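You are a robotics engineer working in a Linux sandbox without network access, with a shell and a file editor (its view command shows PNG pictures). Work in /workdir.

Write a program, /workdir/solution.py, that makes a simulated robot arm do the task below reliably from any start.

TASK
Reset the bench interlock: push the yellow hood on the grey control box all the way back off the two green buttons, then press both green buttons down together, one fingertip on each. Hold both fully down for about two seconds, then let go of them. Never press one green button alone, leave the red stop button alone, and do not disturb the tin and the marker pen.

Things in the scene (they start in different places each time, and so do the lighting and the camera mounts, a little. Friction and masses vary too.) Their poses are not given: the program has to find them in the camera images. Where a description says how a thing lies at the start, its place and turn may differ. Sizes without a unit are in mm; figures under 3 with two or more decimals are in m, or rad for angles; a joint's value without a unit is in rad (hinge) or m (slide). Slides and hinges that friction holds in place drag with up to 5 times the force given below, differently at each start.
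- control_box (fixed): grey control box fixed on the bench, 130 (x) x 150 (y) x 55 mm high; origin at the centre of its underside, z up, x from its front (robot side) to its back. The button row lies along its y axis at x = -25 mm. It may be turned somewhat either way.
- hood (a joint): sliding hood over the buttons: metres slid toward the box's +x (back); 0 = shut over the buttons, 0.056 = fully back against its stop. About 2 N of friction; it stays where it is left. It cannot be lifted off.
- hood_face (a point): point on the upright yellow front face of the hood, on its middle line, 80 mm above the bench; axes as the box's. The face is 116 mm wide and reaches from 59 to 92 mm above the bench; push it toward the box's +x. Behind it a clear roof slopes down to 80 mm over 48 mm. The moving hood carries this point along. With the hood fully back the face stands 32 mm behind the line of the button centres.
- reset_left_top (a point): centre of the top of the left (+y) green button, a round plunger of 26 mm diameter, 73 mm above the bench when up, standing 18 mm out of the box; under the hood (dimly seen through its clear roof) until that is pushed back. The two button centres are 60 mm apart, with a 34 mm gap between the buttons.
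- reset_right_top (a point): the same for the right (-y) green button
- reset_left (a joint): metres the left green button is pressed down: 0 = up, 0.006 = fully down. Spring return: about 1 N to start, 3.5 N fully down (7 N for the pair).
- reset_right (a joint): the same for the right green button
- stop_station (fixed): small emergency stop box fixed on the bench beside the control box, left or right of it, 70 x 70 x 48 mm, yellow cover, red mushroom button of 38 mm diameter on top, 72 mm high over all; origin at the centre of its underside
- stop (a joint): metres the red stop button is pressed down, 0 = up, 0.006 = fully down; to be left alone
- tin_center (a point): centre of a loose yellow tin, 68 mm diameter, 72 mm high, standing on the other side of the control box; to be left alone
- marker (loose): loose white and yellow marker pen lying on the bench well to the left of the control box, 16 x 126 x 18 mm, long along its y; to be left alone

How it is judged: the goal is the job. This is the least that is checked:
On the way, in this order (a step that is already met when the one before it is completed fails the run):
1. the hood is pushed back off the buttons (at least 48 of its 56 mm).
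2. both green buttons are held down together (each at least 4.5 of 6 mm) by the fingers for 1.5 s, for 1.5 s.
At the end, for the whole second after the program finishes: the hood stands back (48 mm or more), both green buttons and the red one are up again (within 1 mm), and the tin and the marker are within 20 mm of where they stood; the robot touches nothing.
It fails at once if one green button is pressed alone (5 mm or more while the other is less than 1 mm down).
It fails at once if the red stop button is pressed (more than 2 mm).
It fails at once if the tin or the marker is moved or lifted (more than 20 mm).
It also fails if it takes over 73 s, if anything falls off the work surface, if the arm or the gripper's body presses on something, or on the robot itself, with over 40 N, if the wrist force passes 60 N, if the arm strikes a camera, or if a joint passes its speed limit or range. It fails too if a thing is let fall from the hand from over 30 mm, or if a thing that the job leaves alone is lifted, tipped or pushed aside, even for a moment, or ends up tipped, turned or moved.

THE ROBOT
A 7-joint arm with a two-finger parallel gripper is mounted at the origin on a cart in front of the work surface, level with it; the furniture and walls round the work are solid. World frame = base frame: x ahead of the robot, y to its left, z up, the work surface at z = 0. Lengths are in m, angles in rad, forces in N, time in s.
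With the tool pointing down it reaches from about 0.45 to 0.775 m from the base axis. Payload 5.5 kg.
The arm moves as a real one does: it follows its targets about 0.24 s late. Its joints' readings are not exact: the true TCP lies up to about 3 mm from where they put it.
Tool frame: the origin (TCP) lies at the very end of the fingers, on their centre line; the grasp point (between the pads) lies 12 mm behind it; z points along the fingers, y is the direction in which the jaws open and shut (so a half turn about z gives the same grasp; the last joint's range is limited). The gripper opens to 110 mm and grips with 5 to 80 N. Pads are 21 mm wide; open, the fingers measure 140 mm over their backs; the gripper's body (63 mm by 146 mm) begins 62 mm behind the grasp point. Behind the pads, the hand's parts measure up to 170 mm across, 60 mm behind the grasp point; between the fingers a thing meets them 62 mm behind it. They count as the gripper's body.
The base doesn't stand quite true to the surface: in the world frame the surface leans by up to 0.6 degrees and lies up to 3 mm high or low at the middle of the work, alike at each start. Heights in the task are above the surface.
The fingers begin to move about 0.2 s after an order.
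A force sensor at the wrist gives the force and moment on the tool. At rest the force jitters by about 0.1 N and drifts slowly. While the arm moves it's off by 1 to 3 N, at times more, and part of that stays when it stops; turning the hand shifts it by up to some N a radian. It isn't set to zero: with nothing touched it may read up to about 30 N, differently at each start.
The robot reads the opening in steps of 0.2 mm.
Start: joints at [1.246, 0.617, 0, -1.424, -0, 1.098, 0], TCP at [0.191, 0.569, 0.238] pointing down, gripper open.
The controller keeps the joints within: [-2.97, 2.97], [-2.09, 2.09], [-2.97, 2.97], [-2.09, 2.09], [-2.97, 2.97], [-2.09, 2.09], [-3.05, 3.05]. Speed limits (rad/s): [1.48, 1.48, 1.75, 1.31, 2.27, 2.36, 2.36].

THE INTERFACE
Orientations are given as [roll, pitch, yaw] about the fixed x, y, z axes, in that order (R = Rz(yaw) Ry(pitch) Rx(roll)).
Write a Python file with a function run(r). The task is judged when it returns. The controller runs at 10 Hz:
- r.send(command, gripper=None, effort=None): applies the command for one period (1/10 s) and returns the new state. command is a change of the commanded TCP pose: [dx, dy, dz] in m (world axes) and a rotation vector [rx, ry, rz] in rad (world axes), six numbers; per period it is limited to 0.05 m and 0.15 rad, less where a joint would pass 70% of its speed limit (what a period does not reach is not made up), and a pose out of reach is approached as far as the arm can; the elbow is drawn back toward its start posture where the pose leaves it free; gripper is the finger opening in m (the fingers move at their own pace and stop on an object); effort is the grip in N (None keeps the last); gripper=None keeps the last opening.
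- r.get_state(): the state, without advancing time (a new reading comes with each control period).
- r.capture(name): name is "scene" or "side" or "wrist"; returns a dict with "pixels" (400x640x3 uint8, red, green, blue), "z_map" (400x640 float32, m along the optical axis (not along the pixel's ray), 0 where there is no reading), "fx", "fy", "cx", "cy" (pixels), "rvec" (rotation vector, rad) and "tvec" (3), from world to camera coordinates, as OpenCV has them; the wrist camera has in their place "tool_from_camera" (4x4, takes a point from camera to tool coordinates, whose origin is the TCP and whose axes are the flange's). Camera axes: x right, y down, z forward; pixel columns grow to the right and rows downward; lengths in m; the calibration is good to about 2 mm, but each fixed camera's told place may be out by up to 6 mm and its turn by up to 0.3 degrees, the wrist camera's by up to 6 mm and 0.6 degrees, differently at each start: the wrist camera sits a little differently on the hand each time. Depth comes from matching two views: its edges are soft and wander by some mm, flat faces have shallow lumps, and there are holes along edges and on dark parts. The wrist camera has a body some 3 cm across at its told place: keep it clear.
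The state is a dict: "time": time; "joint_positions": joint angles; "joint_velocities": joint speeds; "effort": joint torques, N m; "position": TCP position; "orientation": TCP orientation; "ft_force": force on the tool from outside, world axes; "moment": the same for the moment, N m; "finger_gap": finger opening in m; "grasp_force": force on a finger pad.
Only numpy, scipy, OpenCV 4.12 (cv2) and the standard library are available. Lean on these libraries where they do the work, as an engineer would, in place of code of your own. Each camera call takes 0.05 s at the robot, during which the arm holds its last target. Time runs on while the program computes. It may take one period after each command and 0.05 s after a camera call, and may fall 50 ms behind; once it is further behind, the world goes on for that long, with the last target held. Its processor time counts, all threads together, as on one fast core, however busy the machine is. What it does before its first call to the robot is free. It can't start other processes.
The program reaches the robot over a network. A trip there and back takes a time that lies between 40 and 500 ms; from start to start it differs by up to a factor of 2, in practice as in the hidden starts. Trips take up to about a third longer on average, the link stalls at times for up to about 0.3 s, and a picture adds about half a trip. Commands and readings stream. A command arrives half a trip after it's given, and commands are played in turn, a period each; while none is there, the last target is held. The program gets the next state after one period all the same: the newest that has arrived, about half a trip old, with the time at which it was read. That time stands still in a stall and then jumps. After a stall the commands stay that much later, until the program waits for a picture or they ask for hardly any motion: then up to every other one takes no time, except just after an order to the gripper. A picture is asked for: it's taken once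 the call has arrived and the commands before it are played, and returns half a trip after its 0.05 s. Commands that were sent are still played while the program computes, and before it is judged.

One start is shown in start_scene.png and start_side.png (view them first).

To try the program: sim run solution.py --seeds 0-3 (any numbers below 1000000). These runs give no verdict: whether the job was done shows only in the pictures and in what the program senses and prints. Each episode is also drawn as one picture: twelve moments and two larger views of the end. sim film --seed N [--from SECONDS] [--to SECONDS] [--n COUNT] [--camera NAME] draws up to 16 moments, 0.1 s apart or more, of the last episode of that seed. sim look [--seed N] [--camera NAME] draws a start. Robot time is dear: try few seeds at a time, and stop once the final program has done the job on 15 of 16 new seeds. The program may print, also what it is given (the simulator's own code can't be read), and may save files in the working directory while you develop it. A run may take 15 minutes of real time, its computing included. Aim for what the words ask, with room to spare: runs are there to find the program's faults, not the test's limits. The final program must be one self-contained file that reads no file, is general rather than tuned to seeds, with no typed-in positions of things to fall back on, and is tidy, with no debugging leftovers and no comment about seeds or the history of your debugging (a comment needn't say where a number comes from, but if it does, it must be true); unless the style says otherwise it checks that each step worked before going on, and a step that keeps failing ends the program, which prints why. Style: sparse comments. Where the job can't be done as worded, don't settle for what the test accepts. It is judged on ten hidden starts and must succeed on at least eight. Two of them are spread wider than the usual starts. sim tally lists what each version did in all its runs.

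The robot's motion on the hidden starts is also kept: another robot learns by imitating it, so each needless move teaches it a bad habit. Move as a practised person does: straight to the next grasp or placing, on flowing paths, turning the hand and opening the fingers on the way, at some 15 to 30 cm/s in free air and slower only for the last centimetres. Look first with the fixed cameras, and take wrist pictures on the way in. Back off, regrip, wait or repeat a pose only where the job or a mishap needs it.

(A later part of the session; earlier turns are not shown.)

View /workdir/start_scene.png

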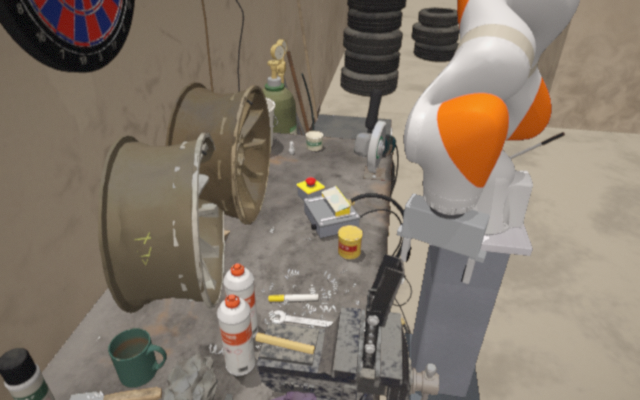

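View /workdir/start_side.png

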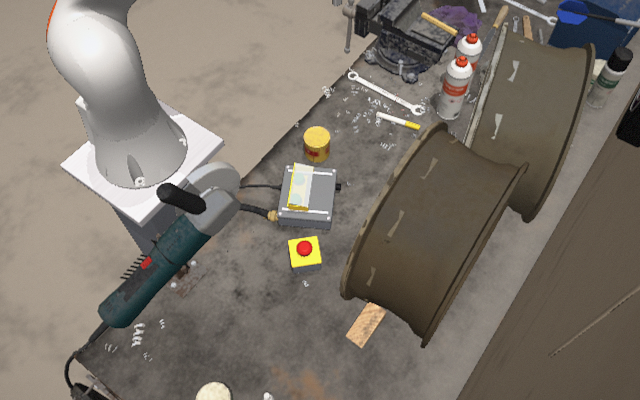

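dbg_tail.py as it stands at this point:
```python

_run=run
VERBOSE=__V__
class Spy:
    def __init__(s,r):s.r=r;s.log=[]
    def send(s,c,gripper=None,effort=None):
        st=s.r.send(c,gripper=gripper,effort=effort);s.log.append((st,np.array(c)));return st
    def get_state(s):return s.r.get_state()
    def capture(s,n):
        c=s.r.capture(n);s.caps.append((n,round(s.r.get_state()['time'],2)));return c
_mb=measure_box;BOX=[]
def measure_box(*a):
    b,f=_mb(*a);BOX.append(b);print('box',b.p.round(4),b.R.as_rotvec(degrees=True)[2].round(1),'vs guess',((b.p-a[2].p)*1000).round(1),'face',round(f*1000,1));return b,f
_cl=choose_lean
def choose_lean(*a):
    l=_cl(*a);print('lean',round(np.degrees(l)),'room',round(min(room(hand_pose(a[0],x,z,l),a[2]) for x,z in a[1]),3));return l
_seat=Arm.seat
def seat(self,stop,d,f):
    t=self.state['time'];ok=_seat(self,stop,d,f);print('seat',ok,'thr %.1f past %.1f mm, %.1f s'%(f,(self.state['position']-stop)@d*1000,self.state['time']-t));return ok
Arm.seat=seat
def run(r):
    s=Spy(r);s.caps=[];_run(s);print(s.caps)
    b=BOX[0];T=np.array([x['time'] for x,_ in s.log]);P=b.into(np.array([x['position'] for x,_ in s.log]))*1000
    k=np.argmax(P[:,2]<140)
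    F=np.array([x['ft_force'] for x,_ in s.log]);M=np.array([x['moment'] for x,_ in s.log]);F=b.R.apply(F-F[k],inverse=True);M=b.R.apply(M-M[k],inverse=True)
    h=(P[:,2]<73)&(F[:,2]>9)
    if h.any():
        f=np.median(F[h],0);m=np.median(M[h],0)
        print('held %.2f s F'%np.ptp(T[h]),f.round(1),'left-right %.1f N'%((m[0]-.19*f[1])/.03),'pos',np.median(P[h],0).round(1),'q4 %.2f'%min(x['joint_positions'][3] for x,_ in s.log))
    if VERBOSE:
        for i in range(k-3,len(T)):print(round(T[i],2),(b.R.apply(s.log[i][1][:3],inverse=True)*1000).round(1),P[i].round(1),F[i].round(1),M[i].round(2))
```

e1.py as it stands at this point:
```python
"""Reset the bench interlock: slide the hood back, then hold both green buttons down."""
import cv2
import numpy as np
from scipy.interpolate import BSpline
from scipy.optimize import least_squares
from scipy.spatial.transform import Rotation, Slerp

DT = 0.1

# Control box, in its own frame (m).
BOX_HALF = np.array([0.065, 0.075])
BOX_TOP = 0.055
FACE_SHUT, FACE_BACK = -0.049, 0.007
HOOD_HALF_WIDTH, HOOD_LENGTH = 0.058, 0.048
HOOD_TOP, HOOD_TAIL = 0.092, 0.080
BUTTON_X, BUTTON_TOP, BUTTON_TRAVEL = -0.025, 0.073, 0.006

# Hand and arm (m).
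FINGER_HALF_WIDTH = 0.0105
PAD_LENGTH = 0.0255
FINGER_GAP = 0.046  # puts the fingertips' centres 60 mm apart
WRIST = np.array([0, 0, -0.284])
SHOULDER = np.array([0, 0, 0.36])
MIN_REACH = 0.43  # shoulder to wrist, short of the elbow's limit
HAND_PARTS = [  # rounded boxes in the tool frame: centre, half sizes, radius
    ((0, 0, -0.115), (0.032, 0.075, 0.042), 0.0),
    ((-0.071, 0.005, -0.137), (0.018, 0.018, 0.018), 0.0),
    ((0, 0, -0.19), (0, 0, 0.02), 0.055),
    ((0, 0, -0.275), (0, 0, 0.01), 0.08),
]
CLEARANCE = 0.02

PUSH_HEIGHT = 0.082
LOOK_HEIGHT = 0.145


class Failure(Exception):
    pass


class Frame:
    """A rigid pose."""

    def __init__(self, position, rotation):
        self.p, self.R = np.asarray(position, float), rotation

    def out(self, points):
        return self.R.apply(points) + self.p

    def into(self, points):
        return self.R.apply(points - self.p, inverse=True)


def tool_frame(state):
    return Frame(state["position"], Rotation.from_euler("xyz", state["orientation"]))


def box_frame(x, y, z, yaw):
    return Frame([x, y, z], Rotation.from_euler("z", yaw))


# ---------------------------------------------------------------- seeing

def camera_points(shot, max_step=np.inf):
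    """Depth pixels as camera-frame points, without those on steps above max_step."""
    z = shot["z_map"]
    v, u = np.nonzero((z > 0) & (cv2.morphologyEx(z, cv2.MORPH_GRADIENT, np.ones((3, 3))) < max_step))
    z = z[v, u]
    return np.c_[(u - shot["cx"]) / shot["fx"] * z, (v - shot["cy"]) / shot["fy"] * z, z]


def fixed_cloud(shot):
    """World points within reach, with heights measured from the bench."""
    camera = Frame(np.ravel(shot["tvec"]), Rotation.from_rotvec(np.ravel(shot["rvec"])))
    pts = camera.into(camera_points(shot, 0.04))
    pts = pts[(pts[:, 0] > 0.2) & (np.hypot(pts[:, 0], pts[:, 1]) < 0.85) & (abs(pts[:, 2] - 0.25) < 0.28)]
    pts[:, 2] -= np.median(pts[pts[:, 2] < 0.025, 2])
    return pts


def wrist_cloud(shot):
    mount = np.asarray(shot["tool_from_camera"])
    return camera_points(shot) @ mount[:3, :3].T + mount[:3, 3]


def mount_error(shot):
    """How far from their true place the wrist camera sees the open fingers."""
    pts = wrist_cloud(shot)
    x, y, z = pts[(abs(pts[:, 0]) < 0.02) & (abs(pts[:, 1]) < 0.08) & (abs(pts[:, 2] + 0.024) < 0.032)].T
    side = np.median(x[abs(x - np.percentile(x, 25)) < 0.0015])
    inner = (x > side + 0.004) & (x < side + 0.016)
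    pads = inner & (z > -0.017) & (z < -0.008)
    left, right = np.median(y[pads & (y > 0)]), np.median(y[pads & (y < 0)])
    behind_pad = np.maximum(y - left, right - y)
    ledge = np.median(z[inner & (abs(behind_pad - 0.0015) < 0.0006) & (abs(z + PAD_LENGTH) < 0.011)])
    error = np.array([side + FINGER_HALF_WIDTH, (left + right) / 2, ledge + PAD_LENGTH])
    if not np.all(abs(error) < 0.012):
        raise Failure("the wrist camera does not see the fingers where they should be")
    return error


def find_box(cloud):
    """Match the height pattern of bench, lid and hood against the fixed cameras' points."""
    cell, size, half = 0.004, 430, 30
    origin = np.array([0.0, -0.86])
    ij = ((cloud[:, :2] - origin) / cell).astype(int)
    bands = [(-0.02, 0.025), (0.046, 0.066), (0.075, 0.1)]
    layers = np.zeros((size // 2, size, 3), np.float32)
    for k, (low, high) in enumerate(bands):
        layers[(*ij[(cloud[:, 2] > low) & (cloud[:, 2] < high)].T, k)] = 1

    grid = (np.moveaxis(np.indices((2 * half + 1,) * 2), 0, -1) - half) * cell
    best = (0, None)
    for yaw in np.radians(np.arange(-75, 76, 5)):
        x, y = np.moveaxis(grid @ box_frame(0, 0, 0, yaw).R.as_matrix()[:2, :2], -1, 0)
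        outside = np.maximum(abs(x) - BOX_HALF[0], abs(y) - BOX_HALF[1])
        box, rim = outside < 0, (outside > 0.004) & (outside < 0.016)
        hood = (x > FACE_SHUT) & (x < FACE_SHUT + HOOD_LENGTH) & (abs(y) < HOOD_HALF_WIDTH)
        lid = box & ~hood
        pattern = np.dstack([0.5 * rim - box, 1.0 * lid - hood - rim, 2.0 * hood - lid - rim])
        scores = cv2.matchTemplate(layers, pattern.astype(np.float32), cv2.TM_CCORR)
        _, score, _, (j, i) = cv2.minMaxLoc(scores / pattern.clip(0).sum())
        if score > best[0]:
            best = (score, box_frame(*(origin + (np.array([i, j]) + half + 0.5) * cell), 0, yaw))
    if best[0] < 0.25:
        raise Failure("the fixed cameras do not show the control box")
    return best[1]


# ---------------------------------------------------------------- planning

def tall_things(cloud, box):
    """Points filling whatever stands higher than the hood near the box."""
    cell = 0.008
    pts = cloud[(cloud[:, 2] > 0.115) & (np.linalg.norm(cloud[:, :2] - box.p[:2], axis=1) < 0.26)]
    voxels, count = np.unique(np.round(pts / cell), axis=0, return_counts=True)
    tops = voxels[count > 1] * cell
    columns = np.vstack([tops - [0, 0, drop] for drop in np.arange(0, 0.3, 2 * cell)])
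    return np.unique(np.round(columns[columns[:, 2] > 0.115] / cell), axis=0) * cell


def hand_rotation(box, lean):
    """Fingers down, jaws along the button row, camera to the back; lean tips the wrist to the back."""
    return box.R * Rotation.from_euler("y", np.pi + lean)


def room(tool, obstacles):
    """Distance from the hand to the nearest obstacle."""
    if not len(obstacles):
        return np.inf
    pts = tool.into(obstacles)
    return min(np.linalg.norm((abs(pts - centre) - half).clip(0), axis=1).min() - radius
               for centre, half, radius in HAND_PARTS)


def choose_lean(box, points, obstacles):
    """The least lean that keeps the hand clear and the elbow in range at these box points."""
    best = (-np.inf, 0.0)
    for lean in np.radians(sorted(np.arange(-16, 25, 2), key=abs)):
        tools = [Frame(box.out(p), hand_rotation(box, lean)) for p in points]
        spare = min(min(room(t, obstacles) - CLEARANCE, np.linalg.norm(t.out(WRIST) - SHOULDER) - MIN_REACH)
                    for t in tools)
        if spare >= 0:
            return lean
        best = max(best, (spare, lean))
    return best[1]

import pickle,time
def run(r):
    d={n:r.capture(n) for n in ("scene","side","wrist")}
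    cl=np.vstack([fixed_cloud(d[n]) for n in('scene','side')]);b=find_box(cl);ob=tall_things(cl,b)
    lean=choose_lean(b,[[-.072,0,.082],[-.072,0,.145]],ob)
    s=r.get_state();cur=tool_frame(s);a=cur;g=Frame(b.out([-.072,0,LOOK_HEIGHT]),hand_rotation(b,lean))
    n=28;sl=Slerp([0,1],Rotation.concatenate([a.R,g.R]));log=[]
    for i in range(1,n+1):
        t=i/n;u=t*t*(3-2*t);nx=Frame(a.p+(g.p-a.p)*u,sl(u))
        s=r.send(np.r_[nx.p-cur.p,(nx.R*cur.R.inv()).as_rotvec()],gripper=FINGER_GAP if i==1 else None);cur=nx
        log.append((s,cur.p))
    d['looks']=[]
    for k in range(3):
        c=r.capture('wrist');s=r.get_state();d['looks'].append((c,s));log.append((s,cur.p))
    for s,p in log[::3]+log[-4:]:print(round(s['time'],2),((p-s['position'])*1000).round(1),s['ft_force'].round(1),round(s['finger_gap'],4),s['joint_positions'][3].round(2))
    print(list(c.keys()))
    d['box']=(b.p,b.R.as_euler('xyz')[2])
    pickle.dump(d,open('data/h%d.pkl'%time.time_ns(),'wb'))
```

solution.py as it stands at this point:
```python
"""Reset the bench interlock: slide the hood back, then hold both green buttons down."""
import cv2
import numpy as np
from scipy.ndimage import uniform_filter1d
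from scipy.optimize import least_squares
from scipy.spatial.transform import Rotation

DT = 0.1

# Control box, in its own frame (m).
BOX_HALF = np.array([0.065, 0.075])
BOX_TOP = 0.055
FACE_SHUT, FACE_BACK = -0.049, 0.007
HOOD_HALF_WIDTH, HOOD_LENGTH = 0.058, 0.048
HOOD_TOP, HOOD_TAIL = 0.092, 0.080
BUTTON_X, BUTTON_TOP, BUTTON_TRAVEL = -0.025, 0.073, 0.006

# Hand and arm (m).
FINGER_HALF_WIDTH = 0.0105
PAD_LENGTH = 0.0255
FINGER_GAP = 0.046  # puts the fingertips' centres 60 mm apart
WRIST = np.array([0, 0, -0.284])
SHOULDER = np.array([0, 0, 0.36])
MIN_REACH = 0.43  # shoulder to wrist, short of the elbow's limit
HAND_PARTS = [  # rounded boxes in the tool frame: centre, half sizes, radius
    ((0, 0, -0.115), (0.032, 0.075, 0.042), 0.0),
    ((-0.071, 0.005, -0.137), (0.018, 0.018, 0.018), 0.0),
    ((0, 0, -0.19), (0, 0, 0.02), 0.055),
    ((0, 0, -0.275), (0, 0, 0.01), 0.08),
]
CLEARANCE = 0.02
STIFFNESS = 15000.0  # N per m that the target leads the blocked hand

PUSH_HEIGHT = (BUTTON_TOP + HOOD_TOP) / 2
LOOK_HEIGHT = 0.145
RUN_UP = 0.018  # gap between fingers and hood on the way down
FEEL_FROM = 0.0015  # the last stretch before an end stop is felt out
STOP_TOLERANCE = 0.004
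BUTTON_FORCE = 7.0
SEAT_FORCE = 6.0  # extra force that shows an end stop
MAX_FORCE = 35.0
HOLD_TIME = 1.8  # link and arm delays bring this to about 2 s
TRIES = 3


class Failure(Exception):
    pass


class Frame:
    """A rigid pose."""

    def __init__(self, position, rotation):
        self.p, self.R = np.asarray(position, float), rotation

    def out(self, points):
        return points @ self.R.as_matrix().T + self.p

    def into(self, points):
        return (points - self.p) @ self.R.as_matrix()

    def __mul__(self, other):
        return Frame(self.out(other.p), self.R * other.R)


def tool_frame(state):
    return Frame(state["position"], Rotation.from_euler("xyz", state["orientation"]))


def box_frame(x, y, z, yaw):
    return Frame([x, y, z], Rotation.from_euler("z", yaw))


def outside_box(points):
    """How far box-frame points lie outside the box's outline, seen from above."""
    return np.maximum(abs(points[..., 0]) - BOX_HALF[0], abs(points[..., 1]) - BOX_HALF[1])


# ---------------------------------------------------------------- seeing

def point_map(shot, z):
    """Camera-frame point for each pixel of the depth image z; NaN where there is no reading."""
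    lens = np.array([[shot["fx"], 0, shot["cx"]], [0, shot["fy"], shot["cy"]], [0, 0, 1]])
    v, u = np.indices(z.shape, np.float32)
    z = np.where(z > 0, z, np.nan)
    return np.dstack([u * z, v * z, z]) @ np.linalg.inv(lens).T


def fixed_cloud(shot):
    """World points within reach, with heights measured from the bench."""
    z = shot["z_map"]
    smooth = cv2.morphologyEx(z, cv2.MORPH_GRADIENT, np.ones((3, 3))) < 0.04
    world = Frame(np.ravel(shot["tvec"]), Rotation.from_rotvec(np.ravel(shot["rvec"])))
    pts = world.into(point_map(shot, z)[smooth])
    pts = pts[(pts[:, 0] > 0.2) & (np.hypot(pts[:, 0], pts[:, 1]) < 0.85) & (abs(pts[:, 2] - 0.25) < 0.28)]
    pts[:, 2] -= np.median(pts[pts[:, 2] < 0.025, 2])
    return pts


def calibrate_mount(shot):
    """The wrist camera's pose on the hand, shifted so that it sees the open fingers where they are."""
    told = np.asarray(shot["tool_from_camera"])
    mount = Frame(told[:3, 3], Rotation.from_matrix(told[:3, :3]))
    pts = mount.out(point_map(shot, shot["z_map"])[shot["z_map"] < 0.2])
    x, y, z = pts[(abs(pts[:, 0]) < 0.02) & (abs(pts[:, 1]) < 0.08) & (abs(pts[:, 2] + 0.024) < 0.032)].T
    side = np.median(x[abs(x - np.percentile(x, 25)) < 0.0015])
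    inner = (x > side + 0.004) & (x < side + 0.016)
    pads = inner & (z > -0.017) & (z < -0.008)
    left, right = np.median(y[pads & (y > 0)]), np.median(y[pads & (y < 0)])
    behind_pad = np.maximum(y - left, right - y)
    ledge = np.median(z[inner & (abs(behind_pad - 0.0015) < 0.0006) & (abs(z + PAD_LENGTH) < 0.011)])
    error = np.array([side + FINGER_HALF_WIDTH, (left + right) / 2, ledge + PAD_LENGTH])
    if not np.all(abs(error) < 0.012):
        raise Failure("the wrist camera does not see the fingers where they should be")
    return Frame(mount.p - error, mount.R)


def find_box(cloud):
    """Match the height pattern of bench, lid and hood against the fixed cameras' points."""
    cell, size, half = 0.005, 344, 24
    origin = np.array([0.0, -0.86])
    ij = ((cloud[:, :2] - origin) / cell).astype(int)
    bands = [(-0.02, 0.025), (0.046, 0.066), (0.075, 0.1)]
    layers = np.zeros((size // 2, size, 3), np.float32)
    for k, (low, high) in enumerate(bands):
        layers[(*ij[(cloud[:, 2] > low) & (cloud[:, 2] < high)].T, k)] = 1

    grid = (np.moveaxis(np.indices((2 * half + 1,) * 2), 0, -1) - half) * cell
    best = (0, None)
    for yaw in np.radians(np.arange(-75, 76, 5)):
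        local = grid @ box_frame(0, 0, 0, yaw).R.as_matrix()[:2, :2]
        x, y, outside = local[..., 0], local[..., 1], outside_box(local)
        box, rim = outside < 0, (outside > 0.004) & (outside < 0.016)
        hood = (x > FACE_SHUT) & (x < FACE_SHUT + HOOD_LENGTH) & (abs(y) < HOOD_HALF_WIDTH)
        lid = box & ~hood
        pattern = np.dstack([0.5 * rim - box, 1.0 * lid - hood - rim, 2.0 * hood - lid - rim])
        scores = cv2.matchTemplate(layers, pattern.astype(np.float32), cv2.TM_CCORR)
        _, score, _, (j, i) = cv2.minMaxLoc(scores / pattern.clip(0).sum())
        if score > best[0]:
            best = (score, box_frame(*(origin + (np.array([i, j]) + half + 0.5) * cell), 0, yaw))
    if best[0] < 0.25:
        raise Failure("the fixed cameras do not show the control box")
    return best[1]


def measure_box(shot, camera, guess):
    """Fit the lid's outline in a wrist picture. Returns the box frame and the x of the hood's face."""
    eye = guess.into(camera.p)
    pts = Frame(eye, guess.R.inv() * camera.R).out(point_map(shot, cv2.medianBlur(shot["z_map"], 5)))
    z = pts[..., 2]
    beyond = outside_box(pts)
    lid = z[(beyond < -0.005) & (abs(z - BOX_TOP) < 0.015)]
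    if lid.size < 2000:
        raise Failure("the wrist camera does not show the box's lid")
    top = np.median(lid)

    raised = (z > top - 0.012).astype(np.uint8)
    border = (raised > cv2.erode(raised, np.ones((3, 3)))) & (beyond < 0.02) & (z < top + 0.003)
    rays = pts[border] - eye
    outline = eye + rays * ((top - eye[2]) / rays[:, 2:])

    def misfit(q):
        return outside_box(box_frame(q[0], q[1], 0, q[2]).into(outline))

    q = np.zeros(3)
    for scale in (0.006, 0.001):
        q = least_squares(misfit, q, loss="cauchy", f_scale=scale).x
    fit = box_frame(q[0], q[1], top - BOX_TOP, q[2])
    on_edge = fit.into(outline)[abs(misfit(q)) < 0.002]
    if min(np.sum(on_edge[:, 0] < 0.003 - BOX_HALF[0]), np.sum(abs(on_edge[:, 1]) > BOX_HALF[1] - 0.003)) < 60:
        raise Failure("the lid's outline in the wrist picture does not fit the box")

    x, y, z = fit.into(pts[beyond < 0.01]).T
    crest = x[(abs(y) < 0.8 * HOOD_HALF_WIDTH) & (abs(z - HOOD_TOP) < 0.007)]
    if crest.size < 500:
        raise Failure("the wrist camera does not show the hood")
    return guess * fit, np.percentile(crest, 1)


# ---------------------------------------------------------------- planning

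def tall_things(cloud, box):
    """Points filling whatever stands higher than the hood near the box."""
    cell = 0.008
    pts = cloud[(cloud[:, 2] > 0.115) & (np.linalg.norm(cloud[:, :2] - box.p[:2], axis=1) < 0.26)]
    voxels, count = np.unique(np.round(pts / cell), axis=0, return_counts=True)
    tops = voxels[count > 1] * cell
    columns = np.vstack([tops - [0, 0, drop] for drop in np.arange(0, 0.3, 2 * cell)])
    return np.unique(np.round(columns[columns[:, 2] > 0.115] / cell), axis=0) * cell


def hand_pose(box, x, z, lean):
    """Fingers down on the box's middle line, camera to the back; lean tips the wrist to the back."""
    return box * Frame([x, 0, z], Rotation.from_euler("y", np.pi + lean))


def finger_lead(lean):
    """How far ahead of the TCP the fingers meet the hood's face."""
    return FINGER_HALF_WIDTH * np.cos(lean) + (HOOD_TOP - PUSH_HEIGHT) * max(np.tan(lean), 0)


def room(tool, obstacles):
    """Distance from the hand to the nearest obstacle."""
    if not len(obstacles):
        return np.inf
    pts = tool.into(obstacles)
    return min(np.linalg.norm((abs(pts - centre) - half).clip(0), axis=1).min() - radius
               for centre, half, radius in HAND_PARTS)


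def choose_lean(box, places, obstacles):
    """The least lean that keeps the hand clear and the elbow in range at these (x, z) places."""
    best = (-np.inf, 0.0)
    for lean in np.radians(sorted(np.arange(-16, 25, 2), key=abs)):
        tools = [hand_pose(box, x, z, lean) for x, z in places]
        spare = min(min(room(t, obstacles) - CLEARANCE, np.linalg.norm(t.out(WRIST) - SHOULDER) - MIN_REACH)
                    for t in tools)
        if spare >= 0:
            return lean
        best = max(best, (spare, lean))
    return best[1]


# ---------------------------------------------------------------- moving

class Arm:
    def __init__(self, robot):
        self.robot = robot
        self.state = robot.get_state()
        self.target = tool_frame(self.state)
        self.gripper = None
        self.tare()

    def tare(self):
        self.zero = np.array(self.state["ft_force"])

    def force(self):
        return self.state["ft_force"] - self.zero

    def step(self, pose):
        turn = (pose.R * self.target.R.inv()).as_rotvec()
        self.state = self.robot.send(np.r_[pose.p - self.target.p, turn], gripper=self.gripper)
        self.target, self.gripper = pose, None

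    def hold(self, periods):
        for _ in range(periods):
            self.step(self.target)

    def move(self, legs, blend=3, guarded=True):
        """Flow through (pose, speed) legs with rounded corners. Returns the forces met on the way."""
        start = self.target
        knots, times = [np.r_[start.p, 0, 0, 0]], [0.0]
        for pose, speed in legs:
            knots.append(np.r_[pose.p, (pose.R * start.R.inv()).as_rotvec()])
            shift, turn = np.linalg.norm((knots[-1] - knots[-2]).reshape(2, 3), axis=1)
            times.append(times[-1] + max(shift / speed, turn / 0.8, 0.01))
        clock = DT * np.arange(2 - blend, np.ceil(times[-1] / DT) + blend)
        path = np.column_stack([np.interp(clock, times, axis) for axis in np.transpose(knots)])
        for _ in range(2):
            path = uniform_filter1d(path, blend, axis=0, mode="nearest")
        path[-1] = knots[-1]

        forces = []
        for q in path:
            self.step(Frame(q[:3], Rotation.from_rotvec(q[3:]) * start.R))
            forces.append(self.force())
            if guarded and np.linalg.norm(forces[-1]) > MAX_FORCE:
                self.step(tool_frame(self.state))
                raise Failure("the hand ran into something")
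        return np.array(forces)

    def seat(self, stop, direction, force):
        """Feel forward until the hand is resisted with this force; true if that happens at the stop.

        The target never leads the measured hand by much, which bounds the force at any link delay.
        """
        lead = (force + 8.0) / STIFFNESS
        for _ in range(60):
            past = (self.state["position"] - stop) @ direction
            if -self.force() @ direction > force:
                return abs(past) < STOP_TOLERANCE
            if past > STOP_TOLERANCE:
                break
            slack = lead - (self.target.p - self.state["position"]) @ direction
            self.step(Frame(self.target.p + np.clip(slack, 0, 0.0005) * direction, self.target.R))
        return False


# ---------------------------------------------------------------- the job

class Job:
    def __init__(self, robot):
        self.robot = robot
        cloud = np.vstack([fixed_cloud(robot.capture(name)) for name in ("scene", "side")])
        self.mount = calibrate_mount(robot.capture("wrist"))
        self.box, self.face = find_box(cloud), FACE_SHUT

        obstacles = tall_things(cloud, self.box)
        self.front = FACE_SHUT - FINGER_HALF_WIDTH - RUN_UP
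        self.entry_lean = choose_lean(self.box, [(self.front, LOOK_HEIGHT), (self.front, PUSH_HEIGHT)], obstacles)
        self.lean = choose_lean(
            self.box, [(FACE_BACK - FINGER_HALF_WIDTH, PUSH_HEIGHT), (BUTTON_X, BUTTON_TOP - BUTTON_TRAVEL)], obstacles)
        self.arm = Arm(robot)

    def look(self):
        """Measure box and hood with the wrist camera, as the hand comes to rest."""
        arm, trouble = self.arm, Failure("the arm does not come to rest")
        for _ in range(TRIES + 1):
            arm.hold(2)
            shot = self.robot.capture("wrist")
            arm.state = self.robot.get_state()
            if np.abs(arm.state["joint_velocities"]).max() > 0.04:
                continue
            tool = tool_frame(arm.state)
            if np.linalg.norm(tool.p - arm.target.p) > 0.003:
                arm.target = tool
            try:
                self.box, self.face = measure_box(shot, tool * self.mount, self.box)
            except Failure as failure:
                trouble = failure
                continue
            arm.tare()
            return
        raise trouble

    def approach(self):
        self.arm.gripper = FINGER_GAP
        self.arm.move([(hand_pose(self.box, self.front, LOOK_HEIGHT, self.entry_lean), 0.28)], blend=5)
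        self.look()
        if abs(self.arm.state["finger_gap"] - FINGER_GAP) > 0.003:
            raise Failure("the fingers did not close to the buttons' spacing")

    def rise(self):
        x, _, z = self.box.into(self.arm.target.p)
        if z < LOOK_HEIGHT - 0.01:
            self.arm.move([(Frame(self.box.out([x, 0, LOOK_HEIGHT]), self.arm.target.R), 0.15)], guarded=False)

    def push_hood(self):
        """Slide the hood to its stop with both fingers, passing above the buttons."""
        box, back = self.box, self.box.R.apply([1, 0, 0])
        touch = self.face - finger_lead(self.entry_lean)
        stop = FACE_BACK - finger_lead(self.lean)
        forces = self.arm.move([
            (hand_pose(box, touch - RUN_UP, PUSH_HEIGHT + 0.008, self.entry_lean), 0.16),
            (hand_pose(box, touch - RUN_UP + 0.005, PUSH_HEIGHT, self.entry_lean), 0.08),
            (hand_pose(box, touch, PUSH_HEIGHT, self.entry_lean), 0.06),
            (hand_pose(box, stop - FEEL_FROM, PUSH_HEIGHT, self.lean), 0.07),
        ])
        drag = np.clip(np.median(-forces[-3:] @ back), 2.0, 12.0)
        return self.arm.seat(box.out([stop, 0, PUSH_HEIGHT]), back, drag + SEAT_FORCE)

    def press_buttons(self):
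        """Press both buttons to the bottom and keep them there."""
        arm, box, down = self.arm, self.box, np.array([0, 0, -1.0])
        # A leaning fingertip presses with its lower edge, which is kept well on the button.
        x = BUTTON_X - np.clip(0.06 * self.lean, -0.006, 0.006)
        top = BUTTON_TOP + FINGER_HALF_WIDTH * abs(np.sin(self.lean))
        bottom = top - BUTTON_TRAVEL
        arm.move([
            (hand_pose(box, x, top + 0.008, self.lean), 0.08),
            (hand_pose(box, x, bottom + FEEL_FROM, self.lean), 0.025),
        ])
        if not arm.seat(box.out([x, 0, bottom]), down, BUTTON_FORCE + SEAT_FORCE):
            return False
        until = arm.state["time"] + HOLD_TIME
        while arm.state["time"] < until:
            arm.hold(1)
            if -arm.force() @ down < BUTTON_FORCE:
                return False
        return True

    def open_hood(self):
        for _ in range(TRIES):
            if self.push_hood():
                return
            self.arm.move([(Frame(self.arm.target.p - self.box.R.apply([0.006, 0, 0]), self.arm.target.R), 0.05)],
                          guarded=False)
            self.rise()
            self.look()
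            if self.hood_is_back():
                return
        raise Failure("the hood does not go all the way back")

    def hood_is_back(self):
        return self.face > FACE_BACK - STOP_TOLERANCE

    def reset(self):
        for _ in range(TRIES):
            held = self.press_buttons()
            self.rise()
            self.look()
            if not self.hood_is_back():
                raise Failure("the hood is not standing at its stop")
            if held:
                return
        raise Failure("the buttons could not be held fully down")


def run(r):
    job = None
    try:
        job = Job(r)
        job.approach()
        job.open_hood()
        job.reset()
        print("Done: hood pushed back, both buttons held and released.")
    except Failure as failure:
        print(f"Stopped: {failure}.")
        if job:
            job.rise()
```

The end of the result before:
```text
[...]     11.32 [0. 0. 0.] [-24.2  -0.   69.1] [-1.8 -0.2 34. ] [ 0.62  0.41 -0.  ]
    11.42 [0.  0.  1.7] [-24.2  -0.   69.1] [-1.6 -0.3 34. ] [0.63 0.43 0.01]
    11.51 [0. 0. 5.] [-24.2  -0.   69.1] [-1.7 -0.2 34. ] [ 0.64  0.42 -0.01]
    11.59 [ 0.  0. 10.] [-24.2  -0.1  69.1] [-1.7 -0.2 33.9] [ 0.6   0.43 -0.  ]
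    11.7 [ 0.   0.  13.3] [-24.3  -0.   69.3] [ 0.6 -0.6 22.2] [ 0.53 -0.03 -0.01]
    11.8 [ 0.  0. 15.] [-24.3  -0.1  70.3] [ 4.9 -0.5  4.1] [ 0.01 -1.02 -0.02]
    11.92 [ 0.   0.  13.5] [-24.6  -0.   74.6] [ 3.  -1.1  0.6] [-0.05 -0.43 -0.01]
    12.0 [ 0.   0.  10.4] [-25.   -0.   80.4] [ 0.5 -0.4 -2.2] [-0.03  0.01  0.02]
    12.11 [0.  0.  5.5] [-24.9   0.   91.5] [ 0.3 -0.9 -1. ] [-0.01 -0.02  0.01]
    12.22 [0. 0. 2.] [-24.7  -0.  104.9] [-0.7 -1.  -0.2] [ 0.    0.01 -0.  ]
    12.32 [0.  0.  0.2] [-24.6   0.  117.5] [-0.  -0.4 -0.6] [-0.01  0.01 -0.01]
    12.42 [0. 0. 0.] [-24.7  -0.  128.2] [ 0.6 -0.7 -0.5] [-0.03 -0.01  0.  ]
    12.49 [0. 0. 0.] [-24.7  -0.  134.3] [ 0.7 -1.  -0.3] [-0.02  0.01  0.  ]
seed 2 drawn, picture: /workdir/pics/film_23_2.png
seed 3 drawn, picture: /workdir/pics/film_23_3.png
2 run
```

```bash
cd /workdir; python3 - <<'E'
s=open('solution.py').read()
def rep(a,b):
    global s
    assert a in s,a
    s=s.replace(a,b)
rep("PAD_LENGTH = 0.0255\n","FINGER_SIDE, PAD_LEDGE = -0.010, -0.0273  # tool x and z of faces the wrist camera sees\n")
rep("abs(z + PAD_LENGTH) < 0.011","abs(z - PAD_LEDGE) < 0.011")
rep("side + FINGER_HALF_WIDTH, (left + right) / 2, ledge + PAD_LENGTH","side - FINGER_SIDE, (left + right) / 2, ledge - PAD_LEDGE")
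rep("(z > -0.017) & (z < -0.008)","(z > -0.019) & (z < -0.009)")
rep("STIFFNESS = 15000.0  # N per m that the target leads the blocked hand","PUSH_STIFFNESS, PRESS_STIFFNESS = 11000.0, 32000.0  # N per m that the target leads the blocked hand")
rep("FEEL_FROM = 0.0015  # the last stretch before an end stop is felt out","PUSH_FEEL, PRESS_FEEL = 0.0005, 0.0013  # last stretch before each end stop, which is felt out")
rep("MAX_FORCE = 35.0","HOLD_FORCE = 20.0\nMAX_FORCE = 35.0")
rep("def seat(self, stop, direction, force):","def seat(self, stop, direction, force, stiffness):")
rep("(force + 8.0) / STIFFNESS","(force + 15.0) / stiffness")
rep("stop - FEEL_FROM","stop - PUSH_FEEL");rep("bottom + FEEL_FROM","bottom + PRESS_FEEL")
rep("drag + SEAT_FORCE)","drag + SEAT_FORCE, PUSH_STIFFNESS)");rep("BUTTON_FORCE + SEAT_FORCE)","BUTTON_FORCE + SEAT_FORCE, PRESS_STIFFNESS)")
rep('''        until = arm.state["time"] + HOLD_TIME
        while arm.state["time"] < until:
            arm.hold(1)
''','''        firm = np.r_[arm.target.p[:2], arm.state["position"][2] - HOLD_FORCE / PRESS_STIFFNESS]
        until = arm.state["time"] + HOLD_TIME
        while arm.state["time"] < until:
            arm.step(Frame(firm, arm.target.R))
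''')
open('solution.py','w').write(s)
s=open('dbg_tail.py').read()
rep("def seat(self,stop,d,f):","def seat(self,stop,d,f,k):");rep("_seat(self,stop,d,f)","_seat(self,stop,d,f,k)")
rep("round(s.r.get_state()['time'],2))","round(s.r.get_state()['time'],2),float(abs(s.r.get_state()['joint_velocities']).max().round(3)))")
rep("    b,f=_mb(*a);BOX","""    import pickle,time
    pickle.dump((a[0],[(x.p,x.R.as_quat()) for x in a[1:]]),open('data/m%d.pkl'%time.time_ns(),'wb'))
    try:b,f=_mb(*a)
    except Failure as e:print('MEASURE FAIL',e);raise
    BOX""")
open('dbg_tail.py','w').write(s)
E
cat > mk.sh <<'E'
{ cat solution.py; sed "s/__V__/$1/" dbg_tail.py; } > dbg.py
E
sh mk.sh 0; sim run dbg.py --seeds 1,2,7,13
```

```text
seed 1: ran (17.47 s, 0.29 s of it while the program computed)
  peaks (forces smoothed over 0.04 s; joint_speed as a share of its limit): {'wrist_N': 31.95, 'joint_speed': 0.31}
  printed:
    lean 0 room 0.12
    lean 0 room 0.046
    box [0.5689 0.1586 0.0027] 0.6 vs guess [-3.6  1.1  2.7] face -43.6
    seat True thr 10.2 past 0.8 mm, 1.6 s
    seat True thr 13.0 past -0.5 mm, 2.3 s
    box [0.5691 0.1576 0.0051] 0.6 vs guess [ 0.2 -1.   2.5] face 6.8
    Done: hood pushed back, both buttons held and released.
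    [('scene', 0.3, 0.001), ('side', 0.65, 0.001), ('wrist', 1.16, 0.001), ('wrist', 4.81, 0.049), ('wrist', 5.47, 0.032), ('wrist', 16.02, 0.009)]
    held 2.41 s F [-0.7 -2.  16.4] left-right 10.0 N pos [-24.5   0.   67.5] q4 -1.82
seed 2: ran (17.73 s, 0.32 s of it while the program computed)
  peaks (forces smoothed over 0.04 s; joint_speed as a share of its limit): {'wrist_N': 27.88, 'joint_speed': 0.34}
  printed:
    lean 16 room 0.022
    lean 0 room 0.05
    box [0.5104 0.0453 0.0032] 4.9 vs guess [ -2.1 -12.2   3.2] face -41.6
    seat True thr 12.9 past -0.6 mm, 1.3 s
    seat True thr 13.0 past 0.3 mm, 2.5 s
    box [0.5096 0.0443 0.0047] 4.9 vs guess [-0.7 -1.   1.6] face 6.5
    Done: hood pushed back, both buttons held and released.
    [('scene', 0.28, 0.001), ('side', 0.62, 0.001), ('wrist', 0.92, 0.001), ('wrist', 4.73, 0.069), ('wrist', 5.38, 0.045), ('wrist', 5.95, 0.037), ('wrist', 16.31, 0.013)]
    held 2.48 s F [-3.9 -1.  23.2] left-right 16.2 N pos [-24.7  -0.   66.5] q4 -1.89
seed 7: ran (10.34 s, 0.27 s of it while the program computed)
  peaks (forces smoothed over 0.04 s; joint_speed as a share of its limit): {'wrist_N': 38.54, 'joint_speed': 0.4}
  printed:
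    lean 0 room 0.039
    lean 0 room 0.075
    box [0.4925 0.1127 0.0028] -8.6 vs guess [-0.   0.2  2.8] face -39.1
    seat True thr 15.7 past 0.9 mm, 1.4 s
    Stopped: the hand ran into something.
    [('scene', 0.24, 0.001), ('side', 0.58, 0.001), ('wrist', 0.91, 0.002), ('wrist', 4.43, 0.01)]
seed 13: ran (10.45 s, 0.25 s of it while the program computed)
  peaks (forces smoothed over 0.04 s; joint_speed as a share of its limit): {'wrist_N': 35.69, 'joint_speed': 0.33}
  printed:
    lean 0 room 0.165
    lean 0 room 0.098
    box [0.5159 0.2472 0.0037] 23.3 vs guess [ 8.4 -0.3  3.7] face -47.7
    seat True thr 11.3 past -0.8 mm, 1.1 s
    Stopped: the hand ran into something.
    [('scene', 0.28, 0.001), ('side', 0.73, 0.001), ('wrist', 1.16, 0.001), ('wrist', 4.42, 0.038)]
seed 1 drawn, picture: /workdir/pics/film_27_1.png
seed 2 drawn, picture: /workdir/pics/film_27_2.png
seed 7 drawn, picture: /workdir/pics/film_27_7.png
seed 13 drawn, picture: /workdir/pics/film_27_13.png
4 run
```

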